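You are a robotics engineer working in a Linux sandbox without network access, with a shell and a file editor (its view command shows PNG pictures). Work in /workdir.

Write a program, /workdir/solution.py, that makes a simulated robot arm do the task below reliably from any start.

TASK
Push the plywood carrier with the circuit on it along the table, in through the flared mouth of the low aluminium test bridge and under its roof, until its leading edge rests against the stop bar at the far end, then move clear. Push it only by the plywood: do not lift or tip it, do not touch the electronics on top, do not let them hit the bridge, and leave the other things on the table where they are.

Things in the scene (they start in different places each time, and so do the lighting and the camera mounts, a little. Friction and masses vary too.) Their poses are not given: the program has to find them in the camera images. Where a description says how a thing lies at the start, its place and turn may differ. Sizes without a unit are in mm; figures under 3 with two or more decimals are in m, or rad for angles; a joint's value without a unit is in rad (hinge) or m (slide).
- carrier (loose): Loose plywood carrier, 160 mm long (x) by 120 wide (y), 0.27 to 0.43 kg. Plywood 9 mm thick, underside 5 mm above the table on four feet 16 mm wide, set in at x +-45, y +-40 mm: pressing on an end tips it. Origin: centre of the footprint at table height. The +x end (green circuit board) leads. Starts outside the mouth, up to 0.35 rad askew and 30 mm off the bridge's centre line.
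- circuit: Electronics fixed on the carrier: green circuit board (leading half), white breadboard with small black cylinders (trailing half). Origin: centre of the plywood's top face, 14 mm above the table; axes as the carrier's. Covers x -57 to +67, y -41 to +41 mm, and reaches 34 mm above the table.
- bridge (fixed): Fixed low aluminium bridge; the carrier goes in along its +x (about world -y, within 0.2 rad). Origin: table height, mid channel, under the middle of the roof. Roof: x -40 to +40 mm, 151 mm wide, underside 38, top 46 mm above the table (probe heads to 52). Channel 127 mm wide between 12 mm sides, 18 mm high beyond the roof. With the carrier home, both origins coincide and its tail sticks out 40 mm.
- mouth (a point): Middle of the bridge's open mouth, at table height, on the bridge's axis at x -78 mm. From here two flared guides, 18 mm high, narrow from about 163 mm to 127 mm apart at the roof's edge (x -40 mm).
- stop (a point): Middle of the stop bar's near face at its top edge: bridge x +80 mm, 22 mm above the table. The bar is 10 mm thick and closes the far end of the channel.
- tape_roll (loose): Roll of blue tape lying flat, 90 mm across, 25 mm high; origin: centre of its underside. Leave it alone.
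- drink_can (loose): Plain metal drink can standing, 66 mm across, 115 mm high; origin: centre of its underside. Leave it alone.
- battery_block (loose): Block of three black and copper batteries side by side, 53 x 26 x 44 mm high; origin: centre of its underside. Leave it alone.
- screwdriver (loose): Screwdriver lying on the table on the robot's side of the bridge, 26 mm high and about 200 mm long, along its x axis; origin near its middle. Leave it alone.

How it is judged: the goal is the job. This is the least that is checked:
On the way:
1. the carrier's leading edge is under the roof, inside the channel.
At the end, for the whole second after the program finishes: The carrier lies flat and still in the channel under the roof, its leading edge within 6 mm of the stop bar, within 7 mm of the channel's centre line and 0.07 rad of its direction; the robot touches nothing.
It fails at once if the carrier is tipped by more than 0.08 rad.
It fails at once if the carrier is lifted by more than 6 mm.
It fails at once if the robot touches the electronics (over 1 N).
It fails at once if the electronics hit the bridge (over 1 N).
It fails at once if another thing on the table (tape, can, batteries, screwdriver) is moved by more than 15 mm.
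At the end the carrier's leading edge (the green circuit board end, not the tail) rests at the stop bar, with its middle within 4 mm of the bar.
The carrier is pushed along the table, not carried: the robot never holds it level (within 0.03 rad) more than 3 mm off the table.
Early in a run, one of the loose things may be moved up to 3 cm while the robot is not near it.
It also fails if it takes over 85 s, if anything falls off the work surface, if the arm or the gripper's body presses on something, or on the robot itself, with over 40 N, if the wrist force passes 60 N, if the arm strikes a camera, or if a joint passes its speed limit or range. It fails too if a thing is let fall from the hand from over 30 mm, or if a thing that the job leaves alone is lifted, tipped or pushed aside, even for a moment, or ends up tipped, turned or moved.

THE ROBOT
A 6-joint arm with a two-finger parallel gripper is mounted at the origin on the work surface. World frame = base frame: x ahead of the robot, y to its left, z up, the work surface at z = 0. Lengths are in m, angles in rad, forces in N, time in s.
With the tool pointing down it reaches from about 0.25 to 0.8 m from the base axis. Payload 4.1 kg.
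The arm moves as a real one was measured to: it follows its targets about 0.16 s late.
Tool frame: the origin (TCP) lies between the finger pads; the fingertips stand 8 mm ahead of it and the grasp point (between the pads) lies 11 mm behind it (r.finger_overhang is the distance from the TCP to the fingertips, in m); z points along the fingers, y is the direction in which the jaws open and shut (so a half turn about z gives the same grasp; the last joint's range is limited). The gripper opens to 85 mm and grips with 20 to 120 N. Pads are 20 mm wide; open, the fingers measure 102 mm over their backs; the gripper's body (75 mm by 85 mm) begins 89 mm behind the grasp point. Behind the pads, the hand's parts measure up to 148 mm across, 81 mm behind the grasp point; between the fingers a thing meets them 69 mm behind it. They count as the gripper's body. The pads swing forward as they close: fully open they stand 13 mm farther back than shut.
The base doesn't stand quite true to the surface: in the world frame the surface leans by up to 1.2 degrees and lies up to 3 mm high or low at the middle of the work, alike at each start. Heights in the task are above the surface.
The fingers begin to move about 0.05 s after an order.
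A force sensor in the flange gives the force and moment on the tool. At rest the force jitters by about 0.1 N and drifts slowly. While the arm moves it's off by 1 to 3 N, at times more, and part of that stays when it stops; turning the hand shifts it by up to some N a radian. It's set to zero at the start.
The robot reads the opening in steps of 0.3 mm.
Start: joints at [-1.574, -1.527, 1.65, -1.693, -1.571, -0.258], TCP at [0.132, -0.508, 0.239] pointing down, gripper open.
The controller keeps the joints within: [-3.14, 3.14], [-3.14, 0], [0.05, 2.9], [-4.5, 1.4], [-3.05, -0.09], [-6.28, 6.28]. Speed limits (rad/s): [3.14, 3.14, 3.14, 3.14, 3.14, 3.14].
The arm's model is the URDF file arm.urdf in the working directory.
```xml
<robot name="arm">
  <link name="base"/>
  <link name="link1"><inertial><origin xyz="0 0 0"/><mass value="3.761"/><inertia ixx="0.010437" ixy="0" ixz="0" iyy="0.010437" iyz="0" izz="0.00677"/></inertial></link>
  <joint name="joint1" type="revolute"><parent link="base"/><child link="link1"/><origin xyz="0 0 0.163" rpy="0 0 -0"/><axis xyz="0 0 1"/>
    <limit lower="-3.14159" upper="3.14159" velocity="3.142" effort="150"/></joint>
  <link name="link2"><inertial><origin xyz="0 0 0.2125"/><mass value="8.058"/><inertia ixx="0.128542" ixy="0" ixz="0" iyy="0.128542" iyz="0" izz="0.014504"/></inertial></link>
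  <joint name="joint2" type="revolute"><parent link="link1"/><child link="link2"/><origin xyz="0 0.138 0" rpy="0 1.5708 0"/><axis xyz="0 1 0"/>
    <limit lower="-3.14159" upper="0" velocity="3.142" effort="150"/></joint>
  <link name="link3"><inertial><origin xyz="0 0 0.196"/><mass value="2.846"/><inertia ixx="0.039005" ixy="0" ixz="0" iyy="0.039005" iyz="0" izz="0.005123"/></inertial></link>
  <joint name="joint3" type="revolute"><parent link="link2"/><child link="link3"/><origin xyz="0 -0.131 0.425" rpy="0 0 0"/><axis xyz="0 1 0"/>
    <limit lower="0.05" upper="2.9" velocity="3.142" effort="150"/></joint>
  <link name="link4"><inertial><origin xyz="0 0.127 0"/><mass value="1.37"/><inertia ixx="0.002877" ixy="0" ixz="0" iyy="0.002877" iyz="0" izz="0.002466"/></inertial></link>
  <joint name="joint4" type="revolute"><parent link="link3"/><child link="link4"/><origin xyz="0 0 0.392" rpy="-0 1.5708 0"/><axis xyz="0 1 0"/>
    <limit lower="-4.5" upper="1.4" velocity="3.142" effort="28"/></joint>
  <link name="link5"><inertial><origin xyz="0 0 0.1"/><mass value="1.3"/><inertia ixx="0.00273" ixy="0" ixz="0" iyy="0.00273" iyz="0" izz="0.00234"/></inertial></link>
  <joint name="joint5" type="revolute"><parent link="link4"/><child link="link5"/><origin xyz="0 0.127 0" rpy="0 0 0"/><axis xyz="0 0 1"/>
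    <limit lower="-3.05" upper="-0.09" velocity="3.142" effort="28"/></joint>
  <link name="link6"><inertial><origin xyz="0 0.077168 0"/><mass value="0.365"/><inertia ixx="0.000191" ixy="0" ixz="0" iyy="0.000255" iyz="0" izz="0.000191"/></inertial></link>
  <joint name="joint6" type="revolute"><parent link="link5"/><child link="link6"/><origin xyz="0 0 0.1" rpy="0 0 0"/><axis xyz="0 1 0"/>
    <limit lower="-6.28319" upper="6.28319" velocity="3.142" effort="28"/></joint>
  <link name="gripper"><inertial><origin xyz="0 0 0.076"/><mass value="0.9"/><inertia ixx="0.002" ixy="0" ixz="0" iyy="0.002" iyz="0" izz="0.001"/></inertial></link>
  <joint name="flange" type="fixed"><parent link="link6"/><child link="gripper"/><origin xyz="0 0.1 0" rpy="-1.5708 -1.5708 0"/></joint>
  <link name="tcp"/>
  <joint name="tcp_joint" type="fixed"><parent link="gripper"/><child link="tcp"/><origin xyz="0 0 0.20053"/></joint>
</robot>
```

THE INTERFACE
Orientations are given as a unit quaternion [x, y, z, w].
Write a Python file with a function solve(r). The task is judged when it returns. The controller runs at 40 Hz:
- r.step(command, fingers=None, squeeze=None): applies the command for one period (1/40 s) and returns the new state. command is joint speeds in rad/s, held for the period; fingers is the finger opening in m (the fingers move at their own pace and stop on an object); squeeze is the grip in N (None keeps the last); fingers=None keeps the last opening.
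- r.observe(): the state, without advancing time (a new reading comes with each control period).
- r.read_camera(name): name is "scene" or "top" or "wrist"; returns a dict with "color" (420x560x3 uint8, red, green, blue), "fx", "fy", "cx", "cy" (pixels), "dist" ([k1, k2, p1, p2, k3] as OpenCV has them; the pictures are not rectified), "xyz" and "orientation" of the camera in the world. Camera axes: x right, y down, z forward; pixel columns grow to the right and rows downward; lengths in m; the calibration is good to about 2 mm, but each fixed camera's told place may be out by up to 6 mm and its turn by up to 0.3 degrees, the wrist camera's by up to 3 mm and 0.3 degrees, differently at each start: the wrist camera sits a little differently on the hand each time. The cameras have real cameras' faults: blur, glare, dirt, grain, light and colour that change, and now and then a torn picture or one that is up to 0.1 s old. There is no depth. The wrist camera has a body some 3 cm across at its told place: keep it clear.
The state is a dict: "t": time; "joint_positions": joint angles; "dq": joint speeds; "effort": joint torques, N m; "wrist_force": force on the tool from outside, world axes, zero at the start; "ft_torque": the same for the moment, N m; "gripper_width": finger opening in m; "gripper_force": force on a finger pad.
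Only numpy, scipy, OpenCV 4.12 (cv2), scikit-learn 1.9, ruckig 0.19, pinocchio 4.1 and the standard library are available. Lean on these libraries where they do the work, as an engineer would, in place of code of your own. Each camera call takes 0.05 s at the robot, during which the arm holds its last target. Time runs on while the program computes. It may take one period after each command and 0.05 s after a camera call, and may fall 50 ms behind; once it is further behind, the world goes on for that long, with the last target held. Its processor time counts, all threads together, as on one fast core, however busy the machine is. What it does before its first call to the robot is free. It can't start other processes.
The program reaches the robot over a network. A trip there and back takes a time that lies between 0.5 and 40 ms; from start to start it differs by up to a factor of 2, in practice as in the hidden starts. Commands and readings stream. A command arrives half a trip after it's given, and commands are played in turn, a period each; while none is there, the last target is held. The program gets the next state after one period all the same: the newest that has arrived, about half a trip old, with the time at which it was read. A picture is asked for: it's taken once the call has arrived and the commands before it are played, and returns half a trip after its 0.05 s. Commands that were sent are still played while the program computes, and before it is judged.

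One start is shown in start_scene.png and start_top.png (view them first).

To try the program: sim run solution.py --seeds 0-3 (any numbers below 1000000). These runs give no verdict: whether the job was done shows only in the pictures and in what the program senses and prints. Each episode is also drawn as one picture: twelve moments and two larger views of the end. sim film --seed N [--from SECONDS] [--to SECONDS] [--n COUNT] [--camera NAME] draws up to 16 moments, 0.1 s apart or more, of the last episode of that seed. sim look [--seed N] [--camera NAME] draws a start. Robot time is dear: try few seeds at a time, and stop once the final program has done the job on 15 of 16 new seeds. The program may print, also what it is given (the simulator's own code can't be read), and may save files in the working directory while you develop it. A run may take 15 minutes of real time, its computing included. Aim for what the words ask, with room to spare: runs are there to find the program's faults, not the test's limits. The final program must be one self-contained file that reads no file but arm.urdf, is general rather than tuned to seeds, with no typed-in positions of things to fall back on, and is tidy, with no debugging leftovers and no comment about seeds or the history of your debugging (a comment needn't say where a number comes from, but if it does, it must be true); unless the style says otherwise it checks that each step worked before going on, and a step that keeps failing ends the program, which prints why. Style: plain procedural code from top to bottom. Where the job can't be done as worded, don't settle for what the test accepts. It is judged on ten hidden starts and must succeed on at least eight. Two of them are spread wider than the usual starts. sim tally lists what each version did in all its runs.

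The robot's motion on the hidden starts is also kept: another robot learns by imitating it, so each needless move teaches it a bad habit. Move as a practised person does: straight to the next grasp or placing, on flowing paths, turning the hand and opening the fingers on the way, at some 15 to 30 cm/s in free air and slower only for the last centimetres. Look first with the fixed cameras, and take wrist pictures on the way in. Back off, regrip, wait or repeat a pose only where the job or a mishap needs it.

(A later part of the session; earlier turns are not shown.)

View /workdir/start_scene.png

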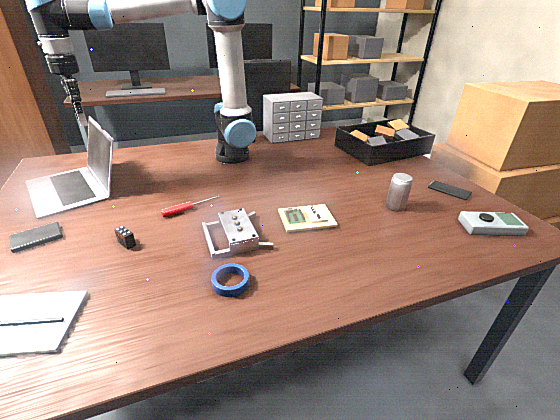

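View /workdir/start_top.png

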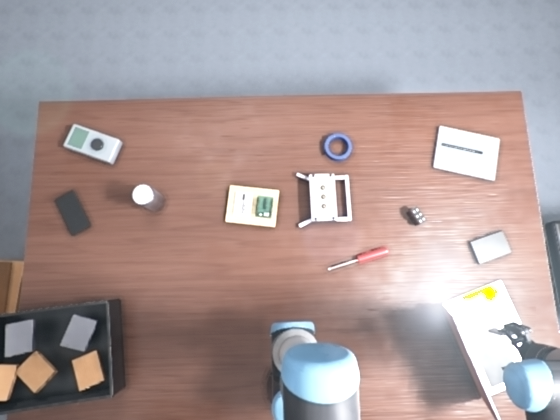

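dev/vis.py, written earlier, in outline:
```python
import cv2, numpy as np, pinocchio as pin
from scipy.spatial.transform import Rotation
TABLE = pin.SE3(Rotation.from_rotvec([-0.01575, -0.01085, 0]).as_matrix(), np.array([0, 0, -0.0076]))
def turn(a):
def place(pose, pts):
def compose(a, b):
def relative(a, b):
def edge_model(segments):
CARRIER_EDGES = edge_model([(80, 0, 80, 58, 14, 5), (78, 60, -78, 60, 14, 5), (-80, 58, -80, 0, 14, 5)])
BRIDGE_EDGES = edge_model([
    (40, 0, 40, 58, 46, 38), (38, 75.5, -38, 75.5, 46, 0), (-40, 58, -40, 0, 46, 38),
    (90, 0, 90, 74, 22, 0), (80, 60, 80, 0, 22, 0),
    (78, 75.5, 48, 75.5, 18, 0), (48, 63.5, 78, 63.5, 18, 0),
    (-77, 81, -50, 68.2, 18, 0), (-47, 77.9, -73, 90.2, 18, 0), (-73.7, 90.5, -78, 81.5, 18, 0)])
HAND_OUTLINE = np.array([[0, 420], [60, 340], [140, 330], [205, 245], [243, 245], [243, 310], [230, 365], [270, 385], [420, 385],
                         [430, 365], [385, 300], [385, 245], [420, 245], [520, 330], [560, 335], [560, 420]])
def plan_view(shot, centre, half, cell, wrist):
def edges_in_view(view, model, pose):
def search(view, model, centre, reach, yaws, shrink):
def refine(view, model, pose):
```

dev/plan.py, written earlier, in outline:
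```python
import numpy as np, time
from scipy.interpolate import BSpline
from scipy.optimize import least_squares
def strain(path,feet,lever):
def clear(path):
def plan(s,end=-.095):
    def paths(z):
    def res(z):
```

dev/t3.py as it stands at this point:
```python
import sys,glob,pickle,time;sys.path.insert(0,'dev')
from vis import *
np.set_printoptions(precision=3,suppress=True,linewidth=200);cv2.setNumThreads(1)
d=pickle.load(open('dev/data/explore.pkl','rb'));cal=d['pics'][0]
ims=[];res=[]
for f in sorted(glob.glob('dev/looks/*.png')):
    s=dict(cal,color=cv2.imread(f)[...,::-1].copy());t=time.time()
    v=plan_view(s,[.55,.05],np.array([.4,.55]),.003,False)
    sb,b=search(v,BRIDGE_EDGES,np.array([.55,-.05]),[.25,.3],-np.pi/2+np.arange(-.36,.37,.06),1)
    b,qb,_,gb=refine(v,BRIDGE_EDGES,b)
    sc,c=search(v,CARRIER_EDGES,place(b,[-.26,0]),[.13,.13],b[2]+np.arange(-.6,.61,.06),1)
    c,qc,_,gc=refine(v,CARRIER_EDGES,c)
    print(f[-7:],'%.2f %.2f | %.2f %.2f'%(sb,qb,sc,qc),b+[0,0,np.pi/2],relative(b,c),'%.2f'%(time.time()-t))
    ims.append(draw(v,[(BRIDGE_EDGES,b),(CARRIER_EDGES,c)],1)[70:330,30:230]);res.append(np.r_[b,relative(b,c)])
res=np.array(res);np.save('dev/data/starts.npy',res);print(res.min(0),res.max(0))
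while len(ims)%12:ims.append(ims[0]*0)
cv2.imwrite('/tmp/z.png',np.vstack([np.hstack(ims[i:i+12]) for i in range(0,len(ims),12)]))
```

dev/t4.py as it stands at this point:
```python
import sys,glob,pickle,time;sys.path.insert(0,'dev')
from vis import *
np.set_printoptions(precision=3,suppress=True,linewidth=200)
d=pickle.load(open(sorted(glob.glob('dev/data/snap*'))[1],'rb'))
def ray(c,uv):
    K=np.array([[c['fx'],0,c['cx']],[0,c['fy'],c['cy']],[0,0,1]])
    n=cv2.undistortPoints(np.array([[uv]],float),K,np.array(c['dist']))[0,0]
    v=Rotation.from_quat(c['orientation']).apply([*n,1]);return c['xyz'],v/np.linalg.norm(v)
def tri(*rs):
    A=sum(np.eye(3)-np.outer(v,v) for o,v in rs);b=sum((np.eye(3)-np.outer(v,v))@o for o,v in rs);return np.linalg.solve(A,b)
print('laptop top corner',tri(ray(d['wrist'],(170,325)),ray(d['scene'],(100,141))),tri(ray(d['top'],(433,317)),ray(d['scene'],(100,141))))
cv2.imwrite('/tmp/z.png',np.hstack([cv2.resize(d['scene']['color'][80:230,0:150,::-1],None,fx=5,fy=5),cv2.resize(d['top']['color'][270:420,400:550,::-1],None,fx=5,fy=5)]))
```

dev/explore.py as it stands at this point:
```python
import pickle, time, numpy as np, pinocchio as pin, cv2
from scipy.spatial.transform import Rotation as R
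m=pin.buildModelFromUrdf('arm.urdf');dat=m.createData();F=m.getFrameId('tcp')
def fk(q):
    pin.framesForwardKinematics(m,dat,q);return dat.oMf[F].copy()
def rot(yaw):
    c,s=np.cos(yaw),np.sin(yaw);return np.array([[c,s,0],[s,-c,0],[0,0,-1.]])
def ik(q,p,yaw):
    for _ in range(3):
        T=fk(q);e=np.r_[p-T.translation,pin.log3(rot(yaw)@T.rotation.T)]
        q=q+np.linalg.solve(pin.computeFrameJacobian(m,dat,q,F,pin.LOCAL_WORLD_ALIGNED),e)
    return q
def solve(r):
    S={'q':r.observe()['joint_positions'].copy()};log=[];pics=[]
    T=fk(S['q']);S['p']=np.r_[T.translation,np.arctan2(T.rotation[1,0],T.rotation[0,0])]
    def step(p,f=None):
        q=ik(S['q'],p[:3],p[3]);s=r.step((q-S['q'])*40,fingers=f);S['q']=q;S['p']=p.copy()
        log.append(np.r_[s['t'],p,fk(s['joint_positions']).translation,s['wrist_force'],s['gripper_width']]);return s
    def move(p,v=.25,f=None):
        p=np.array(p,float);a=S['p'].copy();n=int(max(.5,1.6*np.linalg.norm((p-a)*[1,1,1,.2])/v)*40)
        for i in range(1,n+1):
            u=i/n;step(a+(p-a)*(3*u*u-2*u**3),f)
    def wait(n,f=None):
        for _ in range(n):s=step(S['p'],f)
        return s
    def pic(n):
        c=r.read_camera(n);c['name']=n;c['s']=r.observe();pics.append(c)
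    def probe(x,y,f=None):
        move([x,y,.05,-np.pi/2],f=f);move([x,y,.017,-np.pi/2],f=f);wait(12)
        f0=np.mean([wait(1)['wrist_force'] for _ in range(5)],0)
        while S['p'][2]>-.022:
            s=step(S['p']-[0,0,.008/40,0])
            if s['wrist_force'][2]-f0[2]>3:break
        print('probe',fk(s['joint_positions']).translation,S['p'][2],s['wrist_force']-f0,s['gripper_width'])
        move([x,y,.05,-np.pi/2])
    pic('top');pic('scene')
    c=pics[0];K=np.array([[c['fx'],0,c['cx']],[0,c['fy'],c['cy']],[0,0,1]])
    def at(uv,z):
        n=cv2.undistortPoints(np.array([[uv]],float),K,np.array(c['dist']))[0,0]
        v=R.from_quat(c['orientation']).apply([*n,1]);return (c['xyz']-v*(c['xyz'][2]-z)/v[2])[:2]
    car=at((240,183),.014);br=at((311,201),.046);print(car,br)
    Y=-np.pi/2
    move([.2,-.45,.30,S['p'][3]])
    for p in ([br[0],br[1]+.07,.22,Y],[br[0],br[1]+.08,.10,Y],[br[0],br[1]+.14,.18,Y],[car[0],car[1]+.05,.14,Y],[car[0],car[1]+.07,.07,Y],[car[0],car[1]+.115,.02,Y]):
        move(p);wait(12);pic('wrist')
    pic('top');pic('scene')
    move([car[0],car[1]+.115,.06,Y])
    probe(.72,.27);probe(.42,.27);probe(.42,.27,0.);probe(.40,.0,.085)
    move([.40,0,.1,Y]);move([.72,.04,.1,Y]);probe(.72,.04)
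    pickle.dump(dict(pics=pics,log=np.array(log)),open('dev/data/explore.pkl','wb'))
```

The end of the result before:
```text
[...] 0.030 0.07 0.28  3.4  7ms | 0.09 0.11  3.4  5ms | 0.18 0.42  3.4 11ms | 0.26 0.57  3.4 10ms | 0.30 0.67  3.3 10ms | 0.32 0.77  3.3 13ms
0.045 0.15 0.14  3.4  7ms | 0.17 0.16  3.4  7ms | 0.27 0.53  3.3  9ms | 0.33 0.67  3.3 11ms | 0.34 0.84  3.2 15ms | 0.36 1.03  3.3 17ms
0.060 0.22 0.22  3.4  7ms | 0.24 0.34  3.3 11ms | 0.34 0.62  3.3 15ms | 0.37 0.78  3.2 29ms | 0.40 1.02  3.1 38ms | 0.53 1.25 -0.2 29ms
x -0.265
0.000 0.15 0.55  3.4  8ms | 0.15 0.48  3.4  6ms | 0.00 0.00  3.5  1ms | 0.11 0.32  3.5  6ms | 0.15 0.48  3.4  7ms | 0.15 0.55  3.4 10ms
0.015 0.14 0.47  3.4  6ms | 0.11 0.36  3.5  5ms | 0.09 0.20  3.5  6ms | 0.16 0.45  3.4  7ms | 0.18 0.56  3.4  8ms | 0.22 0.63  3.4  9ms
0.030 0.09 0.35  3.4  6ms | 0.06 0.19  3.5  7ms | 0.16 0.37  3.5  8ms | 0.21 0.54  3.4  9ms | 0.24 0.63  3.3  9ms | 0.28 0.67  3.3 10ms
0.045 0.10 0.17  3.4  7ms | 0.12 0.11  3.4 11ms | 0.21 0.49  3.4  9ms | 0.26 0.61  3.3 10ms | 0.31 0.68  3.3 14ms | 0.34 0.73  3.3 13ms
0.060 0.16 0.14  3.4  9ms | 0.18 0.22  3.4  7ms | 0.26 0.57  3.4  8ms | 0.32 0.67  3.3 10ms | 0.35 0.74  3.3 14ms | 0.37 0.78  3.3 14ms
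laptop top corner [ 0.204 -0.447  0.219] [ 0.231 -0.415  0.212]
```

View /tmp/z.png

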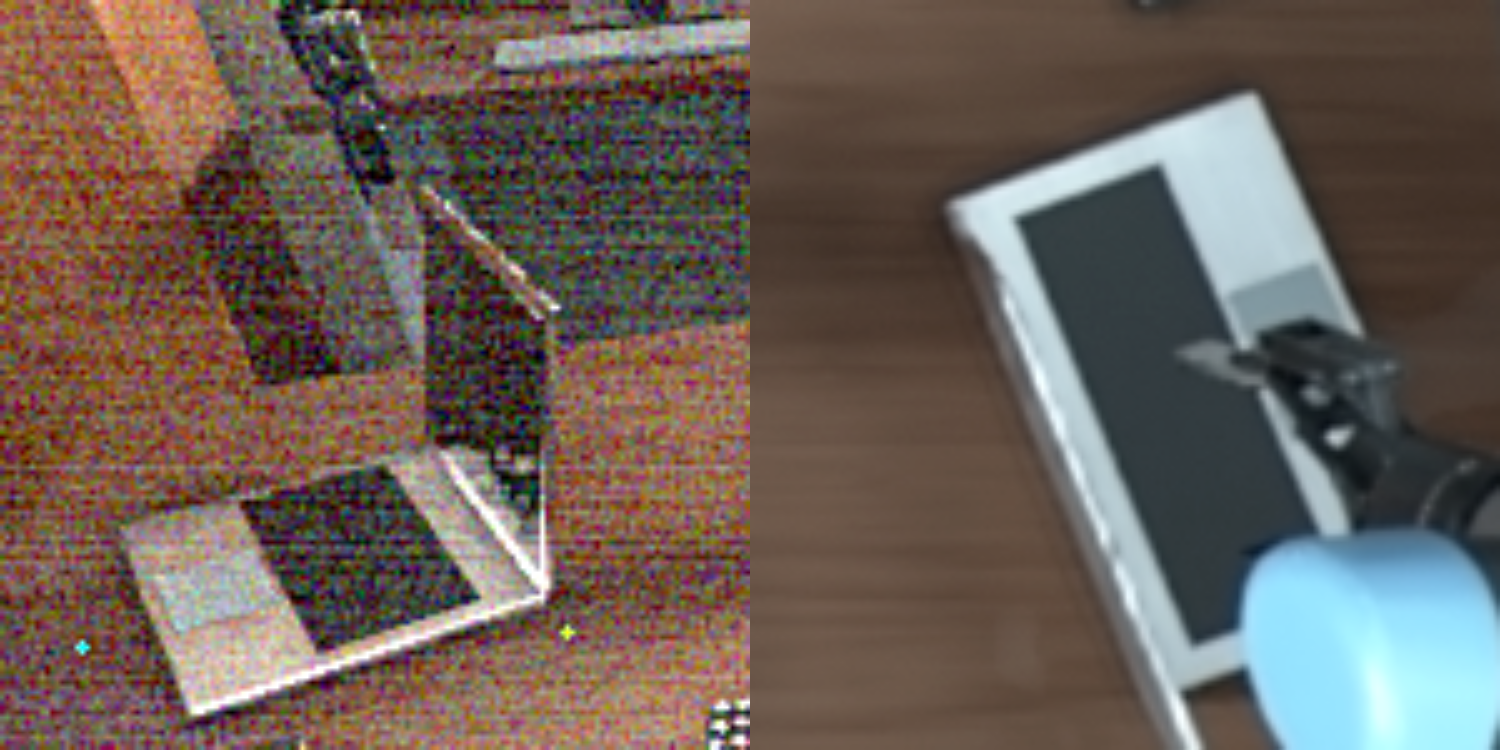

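```bash
cd /workdir; cat > dev/t5.py <<'E'
import sys,glob,pickle,time;sys.path.insert(0,'dev')
from vis import *
import plan as P
np.set_printoptions(precision=3,suppress=True,linewidth=200);cv2.setNumThreads(1)
d=pickle.load(open('dev/data/explore.pkl','rb'));cal=d['pics'][0];S=np.load('dev/data/starts.npy')
def circ(r,top,sign=1):
    a=np.linspace(0,np.pi,13)[::sign];x,y=r*np.cos(a),r*np.sin(a)
    return [(x[i],y[i],x[i+1],y[i+1],top,0) for i in range(12)]
TAPE=edge_model(circ(45,25)+circ(33,25,-1));CAN=edge_model(circ(33,115));H=edge_model([(50,0,50,10,13,0),(45,13,-45,13,13,0),(-50,10,-50,0,13,0)])
def chan(v,w):
    g=cv2.GaussianBlur(v['color'].astype('f4')@np.float32(w),(0,0),.8)
    return dict(v,slope=np.dstack([cv2.Sobel(g,-1,1,0),cv2.Sobel(g,-1,0,1)])*v['clear'][...,None])
def box(path,pts):
    q=(pts[:,0]+1j*pts[:,1]-(path[:,:1]+1j*path[:,1:2]))*np.exp(-1j*path[:,2:]);return np.hypot(np.maximum(abs(q.real)-.08,0),np.maximum(abs(q.imag)-.06,0)).min(1)
rows=[];ims=[]
for f,st in zip(sorted(glob.glob('dev/looks/*.png')),S):
    s=dict(cal,color=cv2.imread(f)[...,::-1].copy())
    v=plan_view(s,[.55,.1],np.array([.4,.6]),.003,False);b=st[:3]
    s1,t=search(chan(v,[-1,0,1]),TAPE,np.array([.7,-.1]),[.2,.3],[0],1)
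    s2,c=search(v,CAN,np.array([.6,.42]),[.2,.14],[0],1)
    s3,h=search(chan(v,[1,-1,0]),H,np.array([.4,-.25]),[.15,.2],np.pi/2+np.arange(-.8,.8,.08),1)
    p,mu,sp,cl,_=P.plan(st[3:])
    sd=np.array([relative(b,compose(h,np.array([x,0,0])))[:2] for x in np.linspace(-.05,.15,11)])
    dt=box(p,relative(b,t)[None])-.045;dc=box(p,relative(b,c)[None])-.033;ds=box(p,sd)-.005
    rows.append([s1,s2,s3,*t[:2],*c[:2],*h,dt[0],dt.min(),dc[0],dc.min(),ds[0],ds.min(),mu,sp])
    ims.append(draw(v,[(TAPE,t),(CAN,c),(H,h)],1)[40:390,40:260])
R=np.array(rows);print(R.min(0));print(R.max(0))
for k in (11,13,15):print(R[np.argsort(R[:,k])[:6],10:])
print(np.sort(R[:,-1])[-10:],np.argsort(R[:,-1])[-10:]+86)
cv2.imwrite('/tmp/z.png',np.vstack([np.hstack(ims[i:i+9]) for i in range(0,36,9)]))
E
OMP_NUM_THREADS=1 python dev/t5.py
```

View /tmp/z.png

```text
[ 0.468  0.605  0.546  0.718 -0.244  0.531  0.357  0.256 -0.301  1.091  0.049  0.028  0.053  0.053  0.051  0.04   0.009  0.019]
[ 0.877  0.901  0.929  0.874  0.005  0.693  0.486  0.421 -0.169  1.971  0.412  0.291  0.392  0.392  0.398  0.341  0.298  0.773]
[[0.05  0.028 0.253 0.253 0.242 0.211 0.142 0.433]
 [0.072 0.036 0.254 0.254 0.226 0.2   0.156 0.497]
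 [0.109 0.046 0.203 0.203 0.276 0.248 0.081 0.109]
 [0.049 0.047 0.218 0.218 0.291 0.247 0.051 0.224]
 [0.126 0.048 0.273 0.273 0.316 0.277 0.159 0.462]
 [0.097 0.051 0.129 0.129 0.325 0.228 0.056 0.045]]
[[0.286 0.163 0.053 0.053 0.304 0.158 0.167 0.52 ]
 [0.193 0.133 0.056 0.056 0.27  0.157 0.037 0.152]
 [0.235 0.112 0.067 0.067 0.336 0.242 0.066 0.127]
 [0.19  0.076 0.072 0.072 0.398 0.268 0.073 0.139]
 [0.278 0.14  0.078 0.078 0.278 0.185 0.057 0.047]
 [0.172 0.077 0.078 0.078 0.308 0.215 0.052 0.198]]
[[0.166 0.133 0.192 0.192 0.096 0.04  0.031 0.321]
 [0.332 0.256 0.128 0.128 0.176 0.046 0.147 0.488]
 [0.156 0.156 0.31  0.31  0.058 0.049 0.072 0.116]
 [0.262 0.213 0.234 0.234 0.051 0.049 0.053 0.285]
 [0.184 0.148 0.136 0.136 0.161 0.057 0.032 0.044]
 [0.245 0.172 0.26  0.26  0.136 0.058 0.119 0.268]]
[0.503 0.515 0.519 0.52  0.534 0.632 0.635 0.636 0.773 0.773] [132  97  92 125 160 139  94 106 119 158]
```

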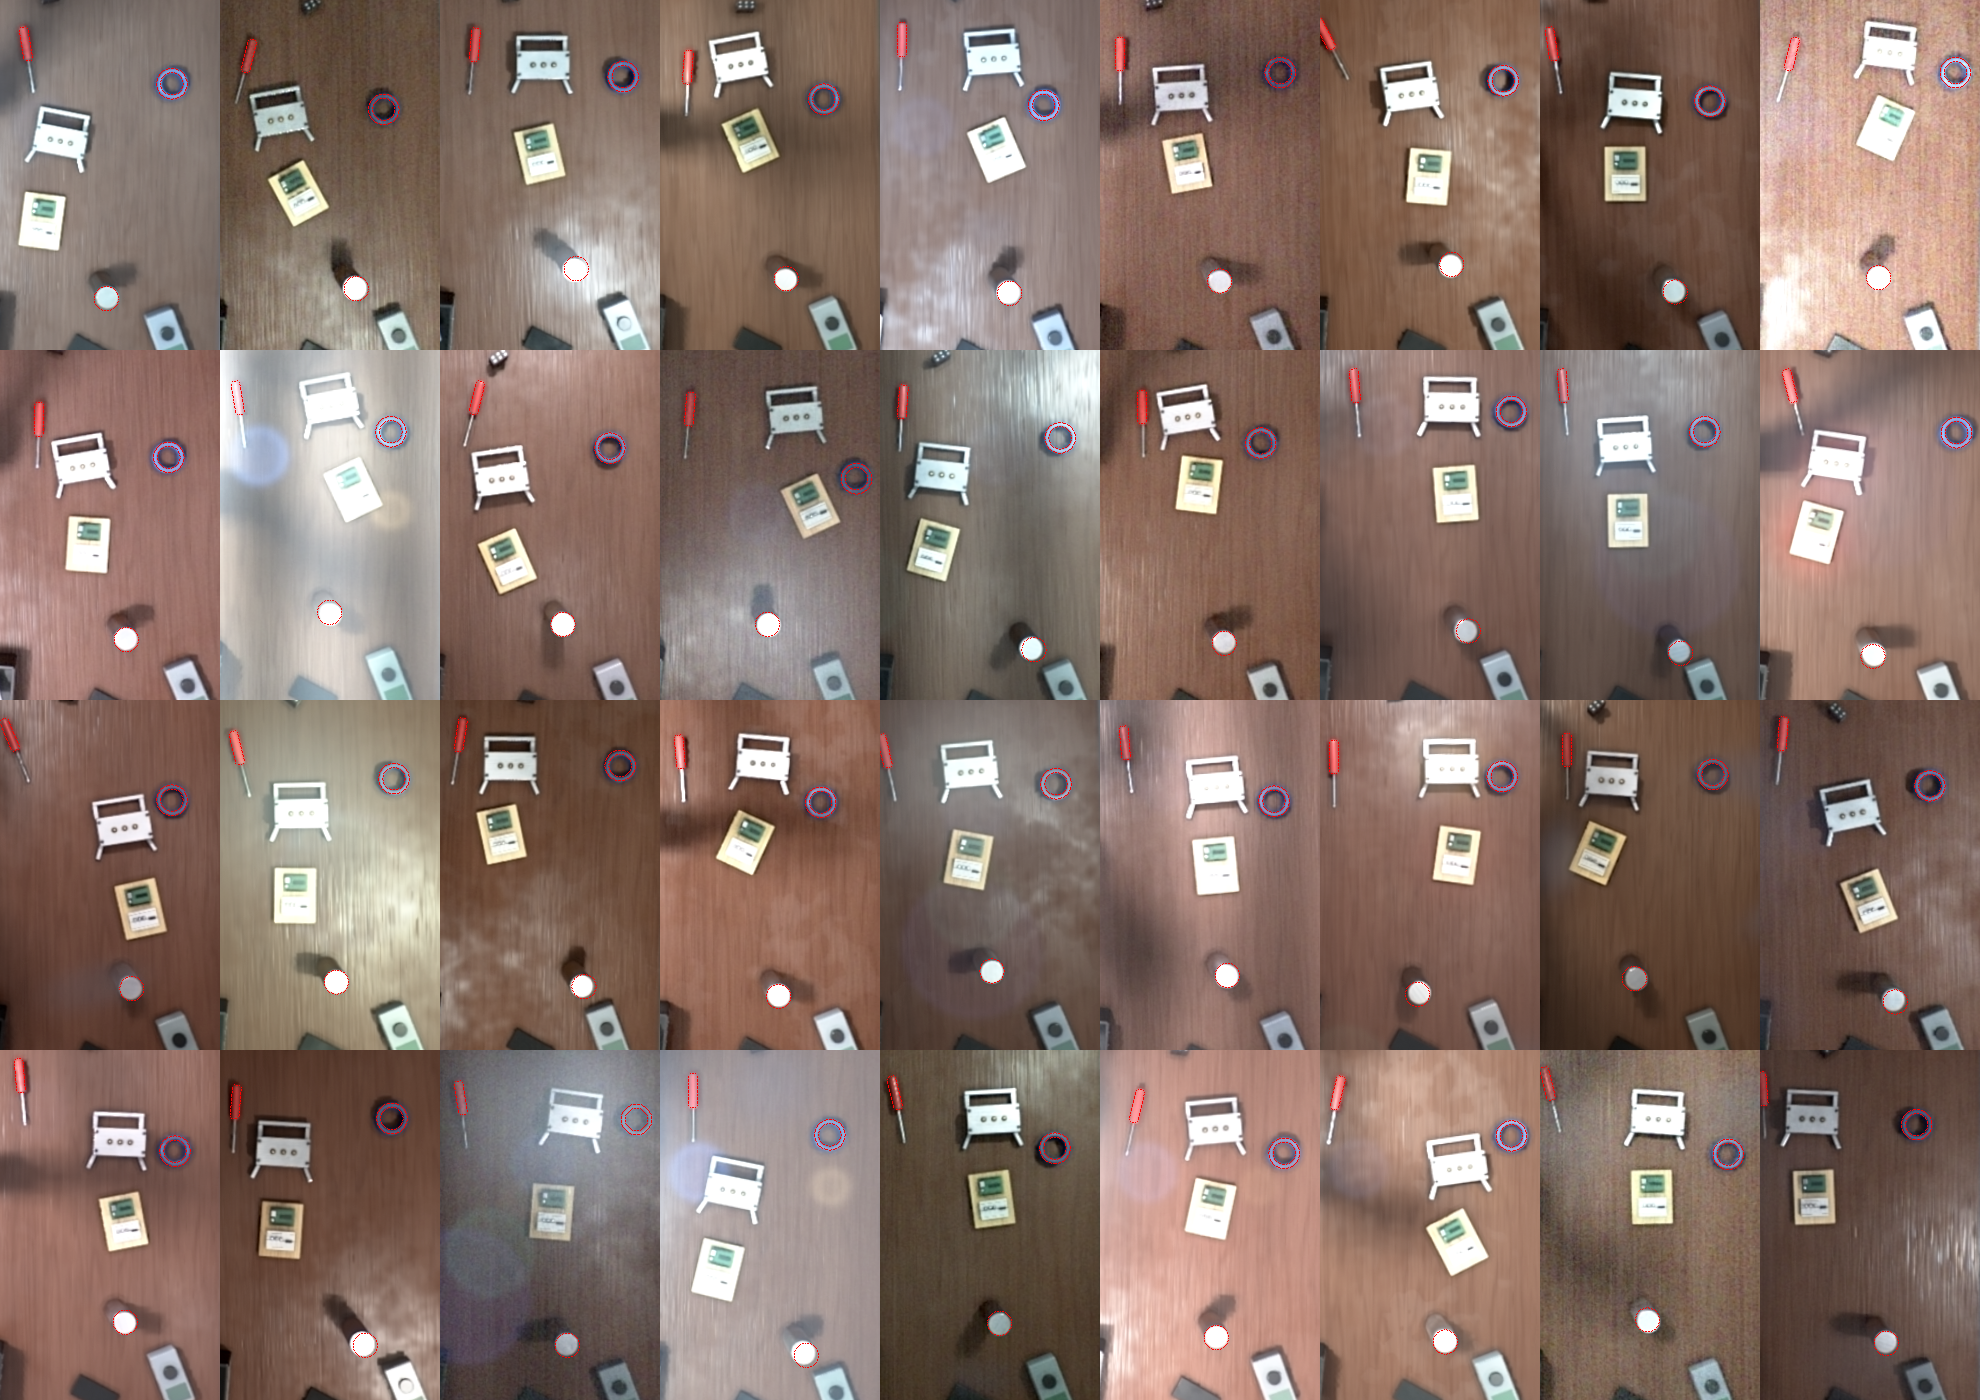

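```bash
cd /workdir; python - <<'E'
s=open('dev/explore.py').read()
head=s[:s.index("    pic('top');pic('scene')")]
open('dev/explore2.py','w').write(head+'''
    pic('top')
    Y=-np.pi/2
    move([.2,-.45,.28,S['p'][3]],.4);move([.55,-.02,.2,Y],.4);wait(14);pic('wrist');pic('wrist')
    for i in range(1,241):
        a=2*np.pi*(i/80-.3*(1-np.exp(-i/24)))
        step(np.array([.55+.06*np.sin(a),-.02+.06*(1-np.cos(a)),.2,Y]))
        if i%4==0:pic('wrist')
    move([.72,.22,.1,Y]);probe(.72,.22)
    pickle.dump(dict(pics=pics,log=np.array(log)),open('dev/data/explore2.pkl','wb'))
''')
E
sim run dev/explore2.py --seeds 102
cat > dev/t6.py <<'E'
import sys,glob,pickle,time;sys.path.insert(0,'dev')
from vis import *
np.set_printoptions(precision=1,suppress=True,linewidth=200);cv2.setNumThreads(1)
d=pickle.load(open('dev/data/explore2.pkl','rb'));L=d['log']
print('plane predicts',-12.2+10.85*.72-15.75*.22)
v=plan_view(d['pics'][0],[.55,.05],np.array([.4,.55]),.003,False)
b=refine(v,BRIDGE_EDGES,search(v,BRIDGE_EDGES,np.array([.55,-.05]),[.25,.3],-np.pi/2+np.arange(-.36,.37,.06),1)[1])[0]
c=refine(v,CARRIER_EDGES,search(v,CARRIER_EDGES,place(b,[-.26,0]),[.13,.13],b[2]+np.arange(-.6,.61,.06),1)[1])[0]
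print(b*1e3,relative(b,c)*1e3);ims=[]
for p in d['pics'][1:]:
    t=time.time();v=plan_view(p,place(b,[-.12,0]),np.array([.17,.27]),.001,True)
    s1,b1=search(v,BRIDGE_EDGES,b[:2],[.04,.04],[b[2]],3);b1,q1,n1,g1=refine(v,BRIDGE_EDGES,b1)
    s2,c1=search(v,CARRIER_EDGES,c[:2],[.05,.05],c[2]+np.arange(-.1,.11,.05),3);c1,q2,n2,g2=refine(v,CARRIER_EDGES,c1)
    vel=(np.array([np.interp(p['s']['t'],L[:,0],L[:,k])-np.interp(p['s']['t']-.1,L[:,0],L[:,k]) for k in (5,6)]))*1e4
    print('%.2f'%p['s']['t'],vel,(b1-b)*1e3,'%.2f %.2f %.2f %.3f'%(s1,q1,n1,g1),(c1-c)*1e3,'%.2f %.2f %.2f %.3f'%(s2,q2,n2,g2),relative(b1,c1)*1e3,'%d ms'%((time.time()-t)*1e3))
    ims.append(cv2.resize(p['color'][...,::-1],None,fx=.4,fy=.4,interpolation=cv2.INTER_AREA))
cv2.imwrite('/tmp/z.png',np.vstack([np.hstack(ims[i:i+8]) for i in range(0,56,8)]))
E
python dev/t6.py
```

View /tmp/z.png

```text
seed 102: ran (20.69 s)
  peaks (forces smoothed over 0.04 s; joint_speed as a share of its limit): {'wrist_N': 8.08, 'joint_speed': 0.33}
  printed:
    probe [ 0.72004461  0.21998982 -0.00795264] -0.009200000000000005 [-2.20581427  0.37156932  4.48941129] 0.085362
seed 102 drawn, picture: /workdir/pics/film_4_102.png
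1 run
plane predicts -7.853
[  519.9   -90.7 -1652.2] [-222.4   -2.8   47.4]
3.17 [0.7 1.2] [-2.7 -5.9  7.2] 0.58 0.80 0.90 -0.014 [-3.5 -7.5  3.6] 0.67 0.91 1.00 -0.006 [-220.7   -1.9   43.8] 45 ms
3.23 [0.5 0.8] [-2.7 -5.9  6.8] 0.58 0.77 0.90 -0.014 [-3.5 -7.5  4. ] 0.67 0.90 1.00 -0.006 [-220.7   -2.    44.5] 43 ms
3.38 [4.3 0.2] [-2.7 -5.9  7. ] 0.58 0.78 0.90 -0.014 [-3.5 -7.6  3.8] 0.67 0.90 1.00 -0.005 [-220.7   -2.    44.2] 42 ms
3.53 [17.9  1. ] [-2.6 -5.9  7.6] 0.58 0.79 0.90 -0.014 [-3.5 -7.6  4.2] 0.68 0.90 1.00 -0.006 [-220.7   -2.    44. ] 43 ms
3.68 [33.4  3.8] [-2.6 -5.9  8.1] 0.56 0.79 0.88 -0.014 [-3.6 -7.7  4.6] 0.68 0.93 1.00 -0.005 [-220.6   -2.    43.8] 40 ms
3.83 [46.5  9.9] [-2.5 -5.8  8.4] 0.56 0.78 0.88 -0.014 [-3.7 -7.7  5. ] 0.66 0.89 0.93 -0.005 [-220.5   -2.    44. ] 42 ms
3.98 [55.8 19.7] [-2.3 -5.8  8.8] 0.55 0.81 0.84 -0.014 [-3.7 -7.8  5.1] 0.59 0.96 0.86 -0.005 [-220.3   -2.    43.7] 45 ms
4.14 [61.3 34.7] [-2.2 -5.8  8.9] 0.50 0.89 0.79 -0.014 [-3.5 -7.9  4.9] 0.58 0.93 0.81 -0.004 [-220.2   -2.1   43.4] 45 ms
4.29 [57.5 47.5] [-2.  -5.5  8.8] 0.41 0.89 0.70 -0.014 [-3.5 -8.   5.6] 0.58 0.95 0.81 -0.004 [-219.9   -2.2   44.1] 45 ms
4.44 [52.7 65.3] [-2.1 -5.3  6.3] 0.38 0.89 0.66 -0.017 [-3.4 -8.1  6. ] 0.57 0.96 0.79 -0.006 [-219.5   -2.5   47. ] 48 ms
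4.59 [39.7 81.6] [-2.2 -5.1  5.6] 0.35 0.84 0.61 -0.019 [-3.2 -8.2  5.3] 0.57 0.96 0.78 -0.004 [-219.3   -2.4   47.1] 42 ms
4.74 [21. 93.] [-2.1 -5.2  4.8] 0.29 0.86 0.47 -0.016 [-3.  -8.2  6.5] 0.57 1.00 0.78 -0.003 [-219.4   -2.4   49. ] 43 ms
4.89 [-2.3 99.9] [-2.1 -5.1  5.4] 0.24 0.89 0.41 -0.015 [-2.8 -8.1  3.9] 0.57 1.00 0.79 -0.004 [-219.4   -2.1   45.8] 43 ms
5.05 [-30.7  99.8] [-2.2 -4.9  5.9] 0.22 0.90 0.37 -0.016 [-2.6 -7.7  4.3] 0.57 1.00 0.80 -0.004 [-219.5   -1.7   45.8] 38 ms
5.20 [-53.7  86.5] [-2.4 -4.6  3.8] 0.21 0.91 0.34 -0.016 [-2.6 -7.5  3.1] 0.57 1.00 0.81 -0.004 [-219.5   -2.    46.7] 46 ms
5.35 [-79.4  73.1] [-2.8 -4.5  2.5] 0.19 0.87 0.32 -0.018 [-2.6 -7.3  2.1] 0.56 1.00 0.84 -0.004 [-219.6   -1.9   47. ] 38 ms
5.50 [-99.1  49.5] [-2.5 -4.6  7.7] 0.18 0.89 0.29 -0.019 [-2.7 -7.1  2.6] 0.58 1.00 0.88 -0.004 [-219.9   -1.1   42.2] 38 ms
5.65 [-111.    19.9] [-3.1 -4.6  3.7] 0.18 0.90 0.28 -0.020 [-2.8 -7.   1.2] 0.65 1.00 0.98 -0.005 [-220.1   -1.5   44.8] 42 ms
5.80 [-113.7  -13.2] [-3.1 -4.9  4.4] 0.18 0.90 0.28 -0.020 [-2.9 -7.   1. ] 0.67 1.00 1.00 -0.004 [-220.4   -1.4   44. ] 45 ms
5.96 [-106.8  -47.9] [-3.5 -5.1  3.5] 0.18 0.91 0.29 -0.020 [-3.  -7.  -1.2] 0.60 1.00 0.90 -0.003 [-220.5   -1.4   42.7] 45 ms
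6.11 [-85.  -72.7] [-3.7 -5.2 -0.5] 0.20 0.90 0.31 -0.020 [-3.1 -6.7 -0.8] 0.59 0.97 0.85 -0.003 [-221.    -2.2   47.1] 40 ms
6.26 [-63.  -98.1] [-3.2 -5.5  5.1] 0.22 0.91 0.33 -0.016 [-3.2 -6.6 -1.1] 0.55 0.92 0.81 -0.003 [-221.3   -1.6   41.2] 41 ms
6.41 [ -31.2 -113.8] [-2.9 -6.1 10.6] 0.24 0.80 0.37 -0.013 [-3.3 -6.5  0.1] 0.52 0.81 0.77 -0.003 [-222.    -0.8   36.9] 42 ms
6.56 [   3.4 -118.5] [-2.7 -6.   7.2] 0.27 0.92 0.41 -0.016 [-3.3 -6.5  1. ] 0.50 0.71 0.73 -0.001 [-221.9   -1.8   41.1] 43 ms
6.72 [  41.9 -112.7] [-2.6 -6.1  8.3] 0.36 0.90 0.53 -0.014 [-3.3 -6.9  3.6] 0.51 0.93 0.72 0.003 [-221.6   -1.7   42.6] 44 ms
6.87 [ 69.4 -91.5] [-2.5 -6.1  5.8] 0.41 0.87 0.64 -0.014 [-3.5 -7.2  4.3] 0.51 0.90 0.70 0.001 [-221.2   -2.5   45.8] 41 ms
7.02 [ 97.3 -69.1] [-2.4 -6.1  7.4] 0.44 0.88 0.69 -0.014 [-3.7 -7.4  5.8] 0.51 0.97 0.69 0.001 [-221.    -2.4   45.8] 36 ms
7.17 [114.8 -37.3] [-2.3 -6.   9.5] 0.54 0.75 0.83 -0.014 [-4.1 -7.4  6.8] 0.56 0.94 0.77 -0.003 [-220.9   -2.4   44.6] 36 ms
7.32 [121.1  -0.9] [-2.2 -5.8 10.7] 0.56 0.78 0.88 -0.014 [-4.1 -7.6  7.6] 0.67 0.90 1.00 -0.004 [-220.6   -2.3   44.3] 51 ms
7.47 [115.4  36.6] [-2.  -5.8 11.7] 0.55 0.84 0.85 -0.013 [-4.  -7.8  6.8] 0.60 0.94 0.86 -0.004 [-220.2   -2.    42.4] 40 ms
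7.62 [98.9 73.1] [-1.9 -5.5 10. ] 0.45 0.89 0.73 -0.014 [-3.7 -8.   8.2] 0.58 0.90 0.82 -0.005 [-219.8   -2.2   45.6] 48 ms
7.78 [69.  94.6] [-2.  -5.2  7.3] 0.37 0.82 0.66 -0.018 [-3.4 -8.3  6.8] 0.57 0.97 0.79 -0.006 [-219.2   -2.4   46.9] 54 ms
7.92 [ 38.9 114.6] [-2.2 -4.8  4.7] 0.33 0.77 0.58 -0.022 [-3.1 -8.3  4.6] 0.57 1.00 0.78 -0.004 [-218.8   -2.4   47.3] 53 ms
8.07 [  1.5 122.1] [-2.  -4.9  5.5] 0.25 0.88 0.42 -0.015 [-2.8 -8.1  4.2] 0.57 0.99 0.78 -0.004 [-219.1   -2.2   46.1] 44 ms
8.22 [-35.8 117.2] [-2.2 -4.5  5.8] 0.22 0.90 0.38 -0.016 [-2.6 -7.9  3.2] 0.57 1.00 0.80 -0.005 [-219.    -1.7   44.7] 40 ms
8.38 [-69.9 100.3] [-2.6 -4.2  2.7] 0.21 0.91 0.33 -0.016 [-2.6 -7.5  1.6] 0.57 1.00 0.82 -0.005 [-219.1   -1.9   46.2] 44 ms
8.53 [-100.    72.5] [-3.  -4.2  3.1] 0.18 0.88 0.31 -0.019 [-2.6 -7.3  0.8] 0.58 1.00 0.86 -0.005 [-219.4   -1.5   45.1] 40 ms
8.68 [-111.2   37.1] [-2.9 -4.5  5. ] 0.18 0.91 0.29 -0.020 [-2.8 -7.1  2.1] 0.59 1.00 0.90 -0.004 [-219.9   -1.4   44.4] 55 ms
8.83 [-121.4    1.3] [-3.  -4.8  5.5] 0.18 0.90 0.28 -0.020 [-2.8 -7.   1. ] 0.66 1.00 1.00 -0.004 [-220.3   -1.3   42.8] 52 ms
8.98 [-117.   -35.9] [-3.5 -4.9  1.7] 0.19 0.92 0.28 -0.020 [-2.9 -7.   0.7] 0.60 1.00 0.91 -0.003 [-220.4   -1.8   46.4] 44 ms
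9.13 [-100.4  -70.1] [-3.5 -5.2  1.1] 0.20 0.91 0.30 -0.019 [-3.  -6.8 -0.4] 0.59 1.00 0.87 -0.003 [-220.8   -2.    45.9] 46 ms
9.28 [-74.4 -97.2] [-3.1 -5.3  3.8] 0.21 0.90 0.33 -0.017 [-3.1 -6.7 -0.6] 0.56 0.93 0.82 -0.003 [-221.    -1.9   43. ] 43 ms
9.44 [ -38.8 -117.3] [-3.  -6.1 10.7] 0.24 0.79 0.36 -0.013 [-3.3 -6.4 -0. ] 0.52 0.78 0.77 -0.003 [-222.2   -0.7   36.6] 36 ms
9.59 [  -1.7 -116.9] [-2.7 -6.   6.7] 0.27 0.89 0.41 -0.015 [-3.3 -6.5  1. ] 0.50 0.76 0.74 -0.002 [-221.9   -1.9   41.6] 38 ms
9.74 [  34.9 -115.8] [-2.5 -6.1  8.1] 0.33 0.89 0.47 -0.015 [-3.2 -6.9  3.1] 0.50 0.83 0.72 0.003 [-221.6   -1.6   42.4] 39 ms
9.89 [  69.2 -100.5] [-2.4 -6.2  6.1] 0.40 0.87 0.63 -0.013 [-3.3 -7.2  6. ] 0.51 0.84 0.71 0.006 [-221.4   -2.3   47.2] 38 ms
10.04 [ 96.9 -74.2] [-2.2 -6.2  7.2] 0.43 0.86 0.69 -0.014 [-3.7 -7.1  6.7] 0.51 0.91 0.70 0.002 [-221.3   -2.7   46.9] 42 ms
10.19 [115.4 -40.4] [-2.2 -6.1 10.4] 0.53 0.74 0.82 -0.014 [-4.3 -7.3  8.6] 0.55 0.95 0.75 -0.004 [-221.1   -2.5   45.5] 44 ms
10.35 [124.2  -1.6] [-2.2 -5.8 10.7] 0.55 0.78 0.88 -0.014 [-4.2 -7.6  7.6] 0.67 0.90 1.00 -0.004 [-220.5   -2.3   44.3] 40 ms
10.50 [112.4  34.3] [-2.1 -5.8 11.3] 0.55 0.84 0.85 -0.013 [-4.  -7.8  6.9] 0.61 0.96 0.87 -0.004 [-220.3   -2.1   42.9] 39 ms
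10.65 [100.3  69.1] [-1.9 -5.5 10.4] 0.45 0.90 0.73 -0.014 [-3.7 -8.1  6.9] 0.58 0.86 0.82 -0.004 [-219.7   -2.1   43.8] 39 ms
10.80 [74.8 97.6] [-2.1 -5.2  6.6] 0.37 0.84 0.66 -0.018 [-3.4 -8.2  6.7] 0.57 0.95 0.79 -0.006 [-219.4   -2.4   47.4] 42 ms
10.95 [ 41.5 115.6] [-2.3 -5.   4.3] 0.34 0.77 0.59 -0.021 [-3.1 -8.2  4.5] 0.57 1.00 0.78 -0.004 [-219.1   -2.4   47.6] 43 ms
11.11 [  1.3 124.2] [-2.  -5.1  6. ] 0.25 0.88 0.42 -0.015 [-2.8 -8.   4.4] 0.57 0.99 0.78 -0.004 [-219.5   -2.1   45.8] 38 ms
11.26 [-34.1 112.4] [-2.2 -4.6  5.8] 0.22 0.90 0.38 -0.016 [-2.6 -7.8  3.6] 0.57 1.00 0.80 -0.004 [-219.1   -1.7   45.1] 36 ms
11.41 [-69.1 100.2] [-2.6 -4.2  3.1] 0.21 0.91 0.33 -0.016 [-2.6 -7.5  1.4] 0.57 1.00 0.82 -0.005 [-219.1   -1.9   45.7] 37 ms
11.56 [-97.4  74.4] [-3.1 -4.2  2.2] 0.18 0.90 0.31 -0.019 [-2.6 -7.3  0.8] 0.58 1.00 0.86 -0.004 [-219.4   -1.6   45.9] 36 ms
11.71 [-115.7   40.6] [-3.2 -4.4  3.9] 0.18 0.89 0.29 -0.020 [-2.8 -7.1  1.2] 0.59 1.00 0.90 -0.004 [-219.8   -1.4   44.7] 36 ms
11.86 [-122.7    2.6] [-3.3 -4.7  5.5] 0.18 0.90 0.28 -0.020 [-2.8 -6.9 -0.3] 0.66 1.00 1.00 -0.004 [-220.2   -1.    41.6] 37 ms
12.02 [-118.2  -37.9] [-3.8 -4.9  0.5] 0.19 0.92 0.28 -0.021 [-2.9 -7.  -0.1] 0.60 1.00 0.91 -0.003 [-220.5   -1.7   46.7] 38 ms
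12.17 [-96.3 -67.4] [-3.2 -5.1  3.8] 0.20 0.91 0.30 -0.018 [-3.  -6.8 -0.3] 0.59 1.00 0.87 -0.004 [-220.8   -1.6   43.3] 43 ms
12.32 [-74. -97.] [-3.1 -5.2  3.5] 0.21 0.89 0.33 -0.017 [-3.1 -6.7 -0.6] 0.57 0.93 0.82 -0.003 [-220.9   -1.9   43.2] 48 ms
```

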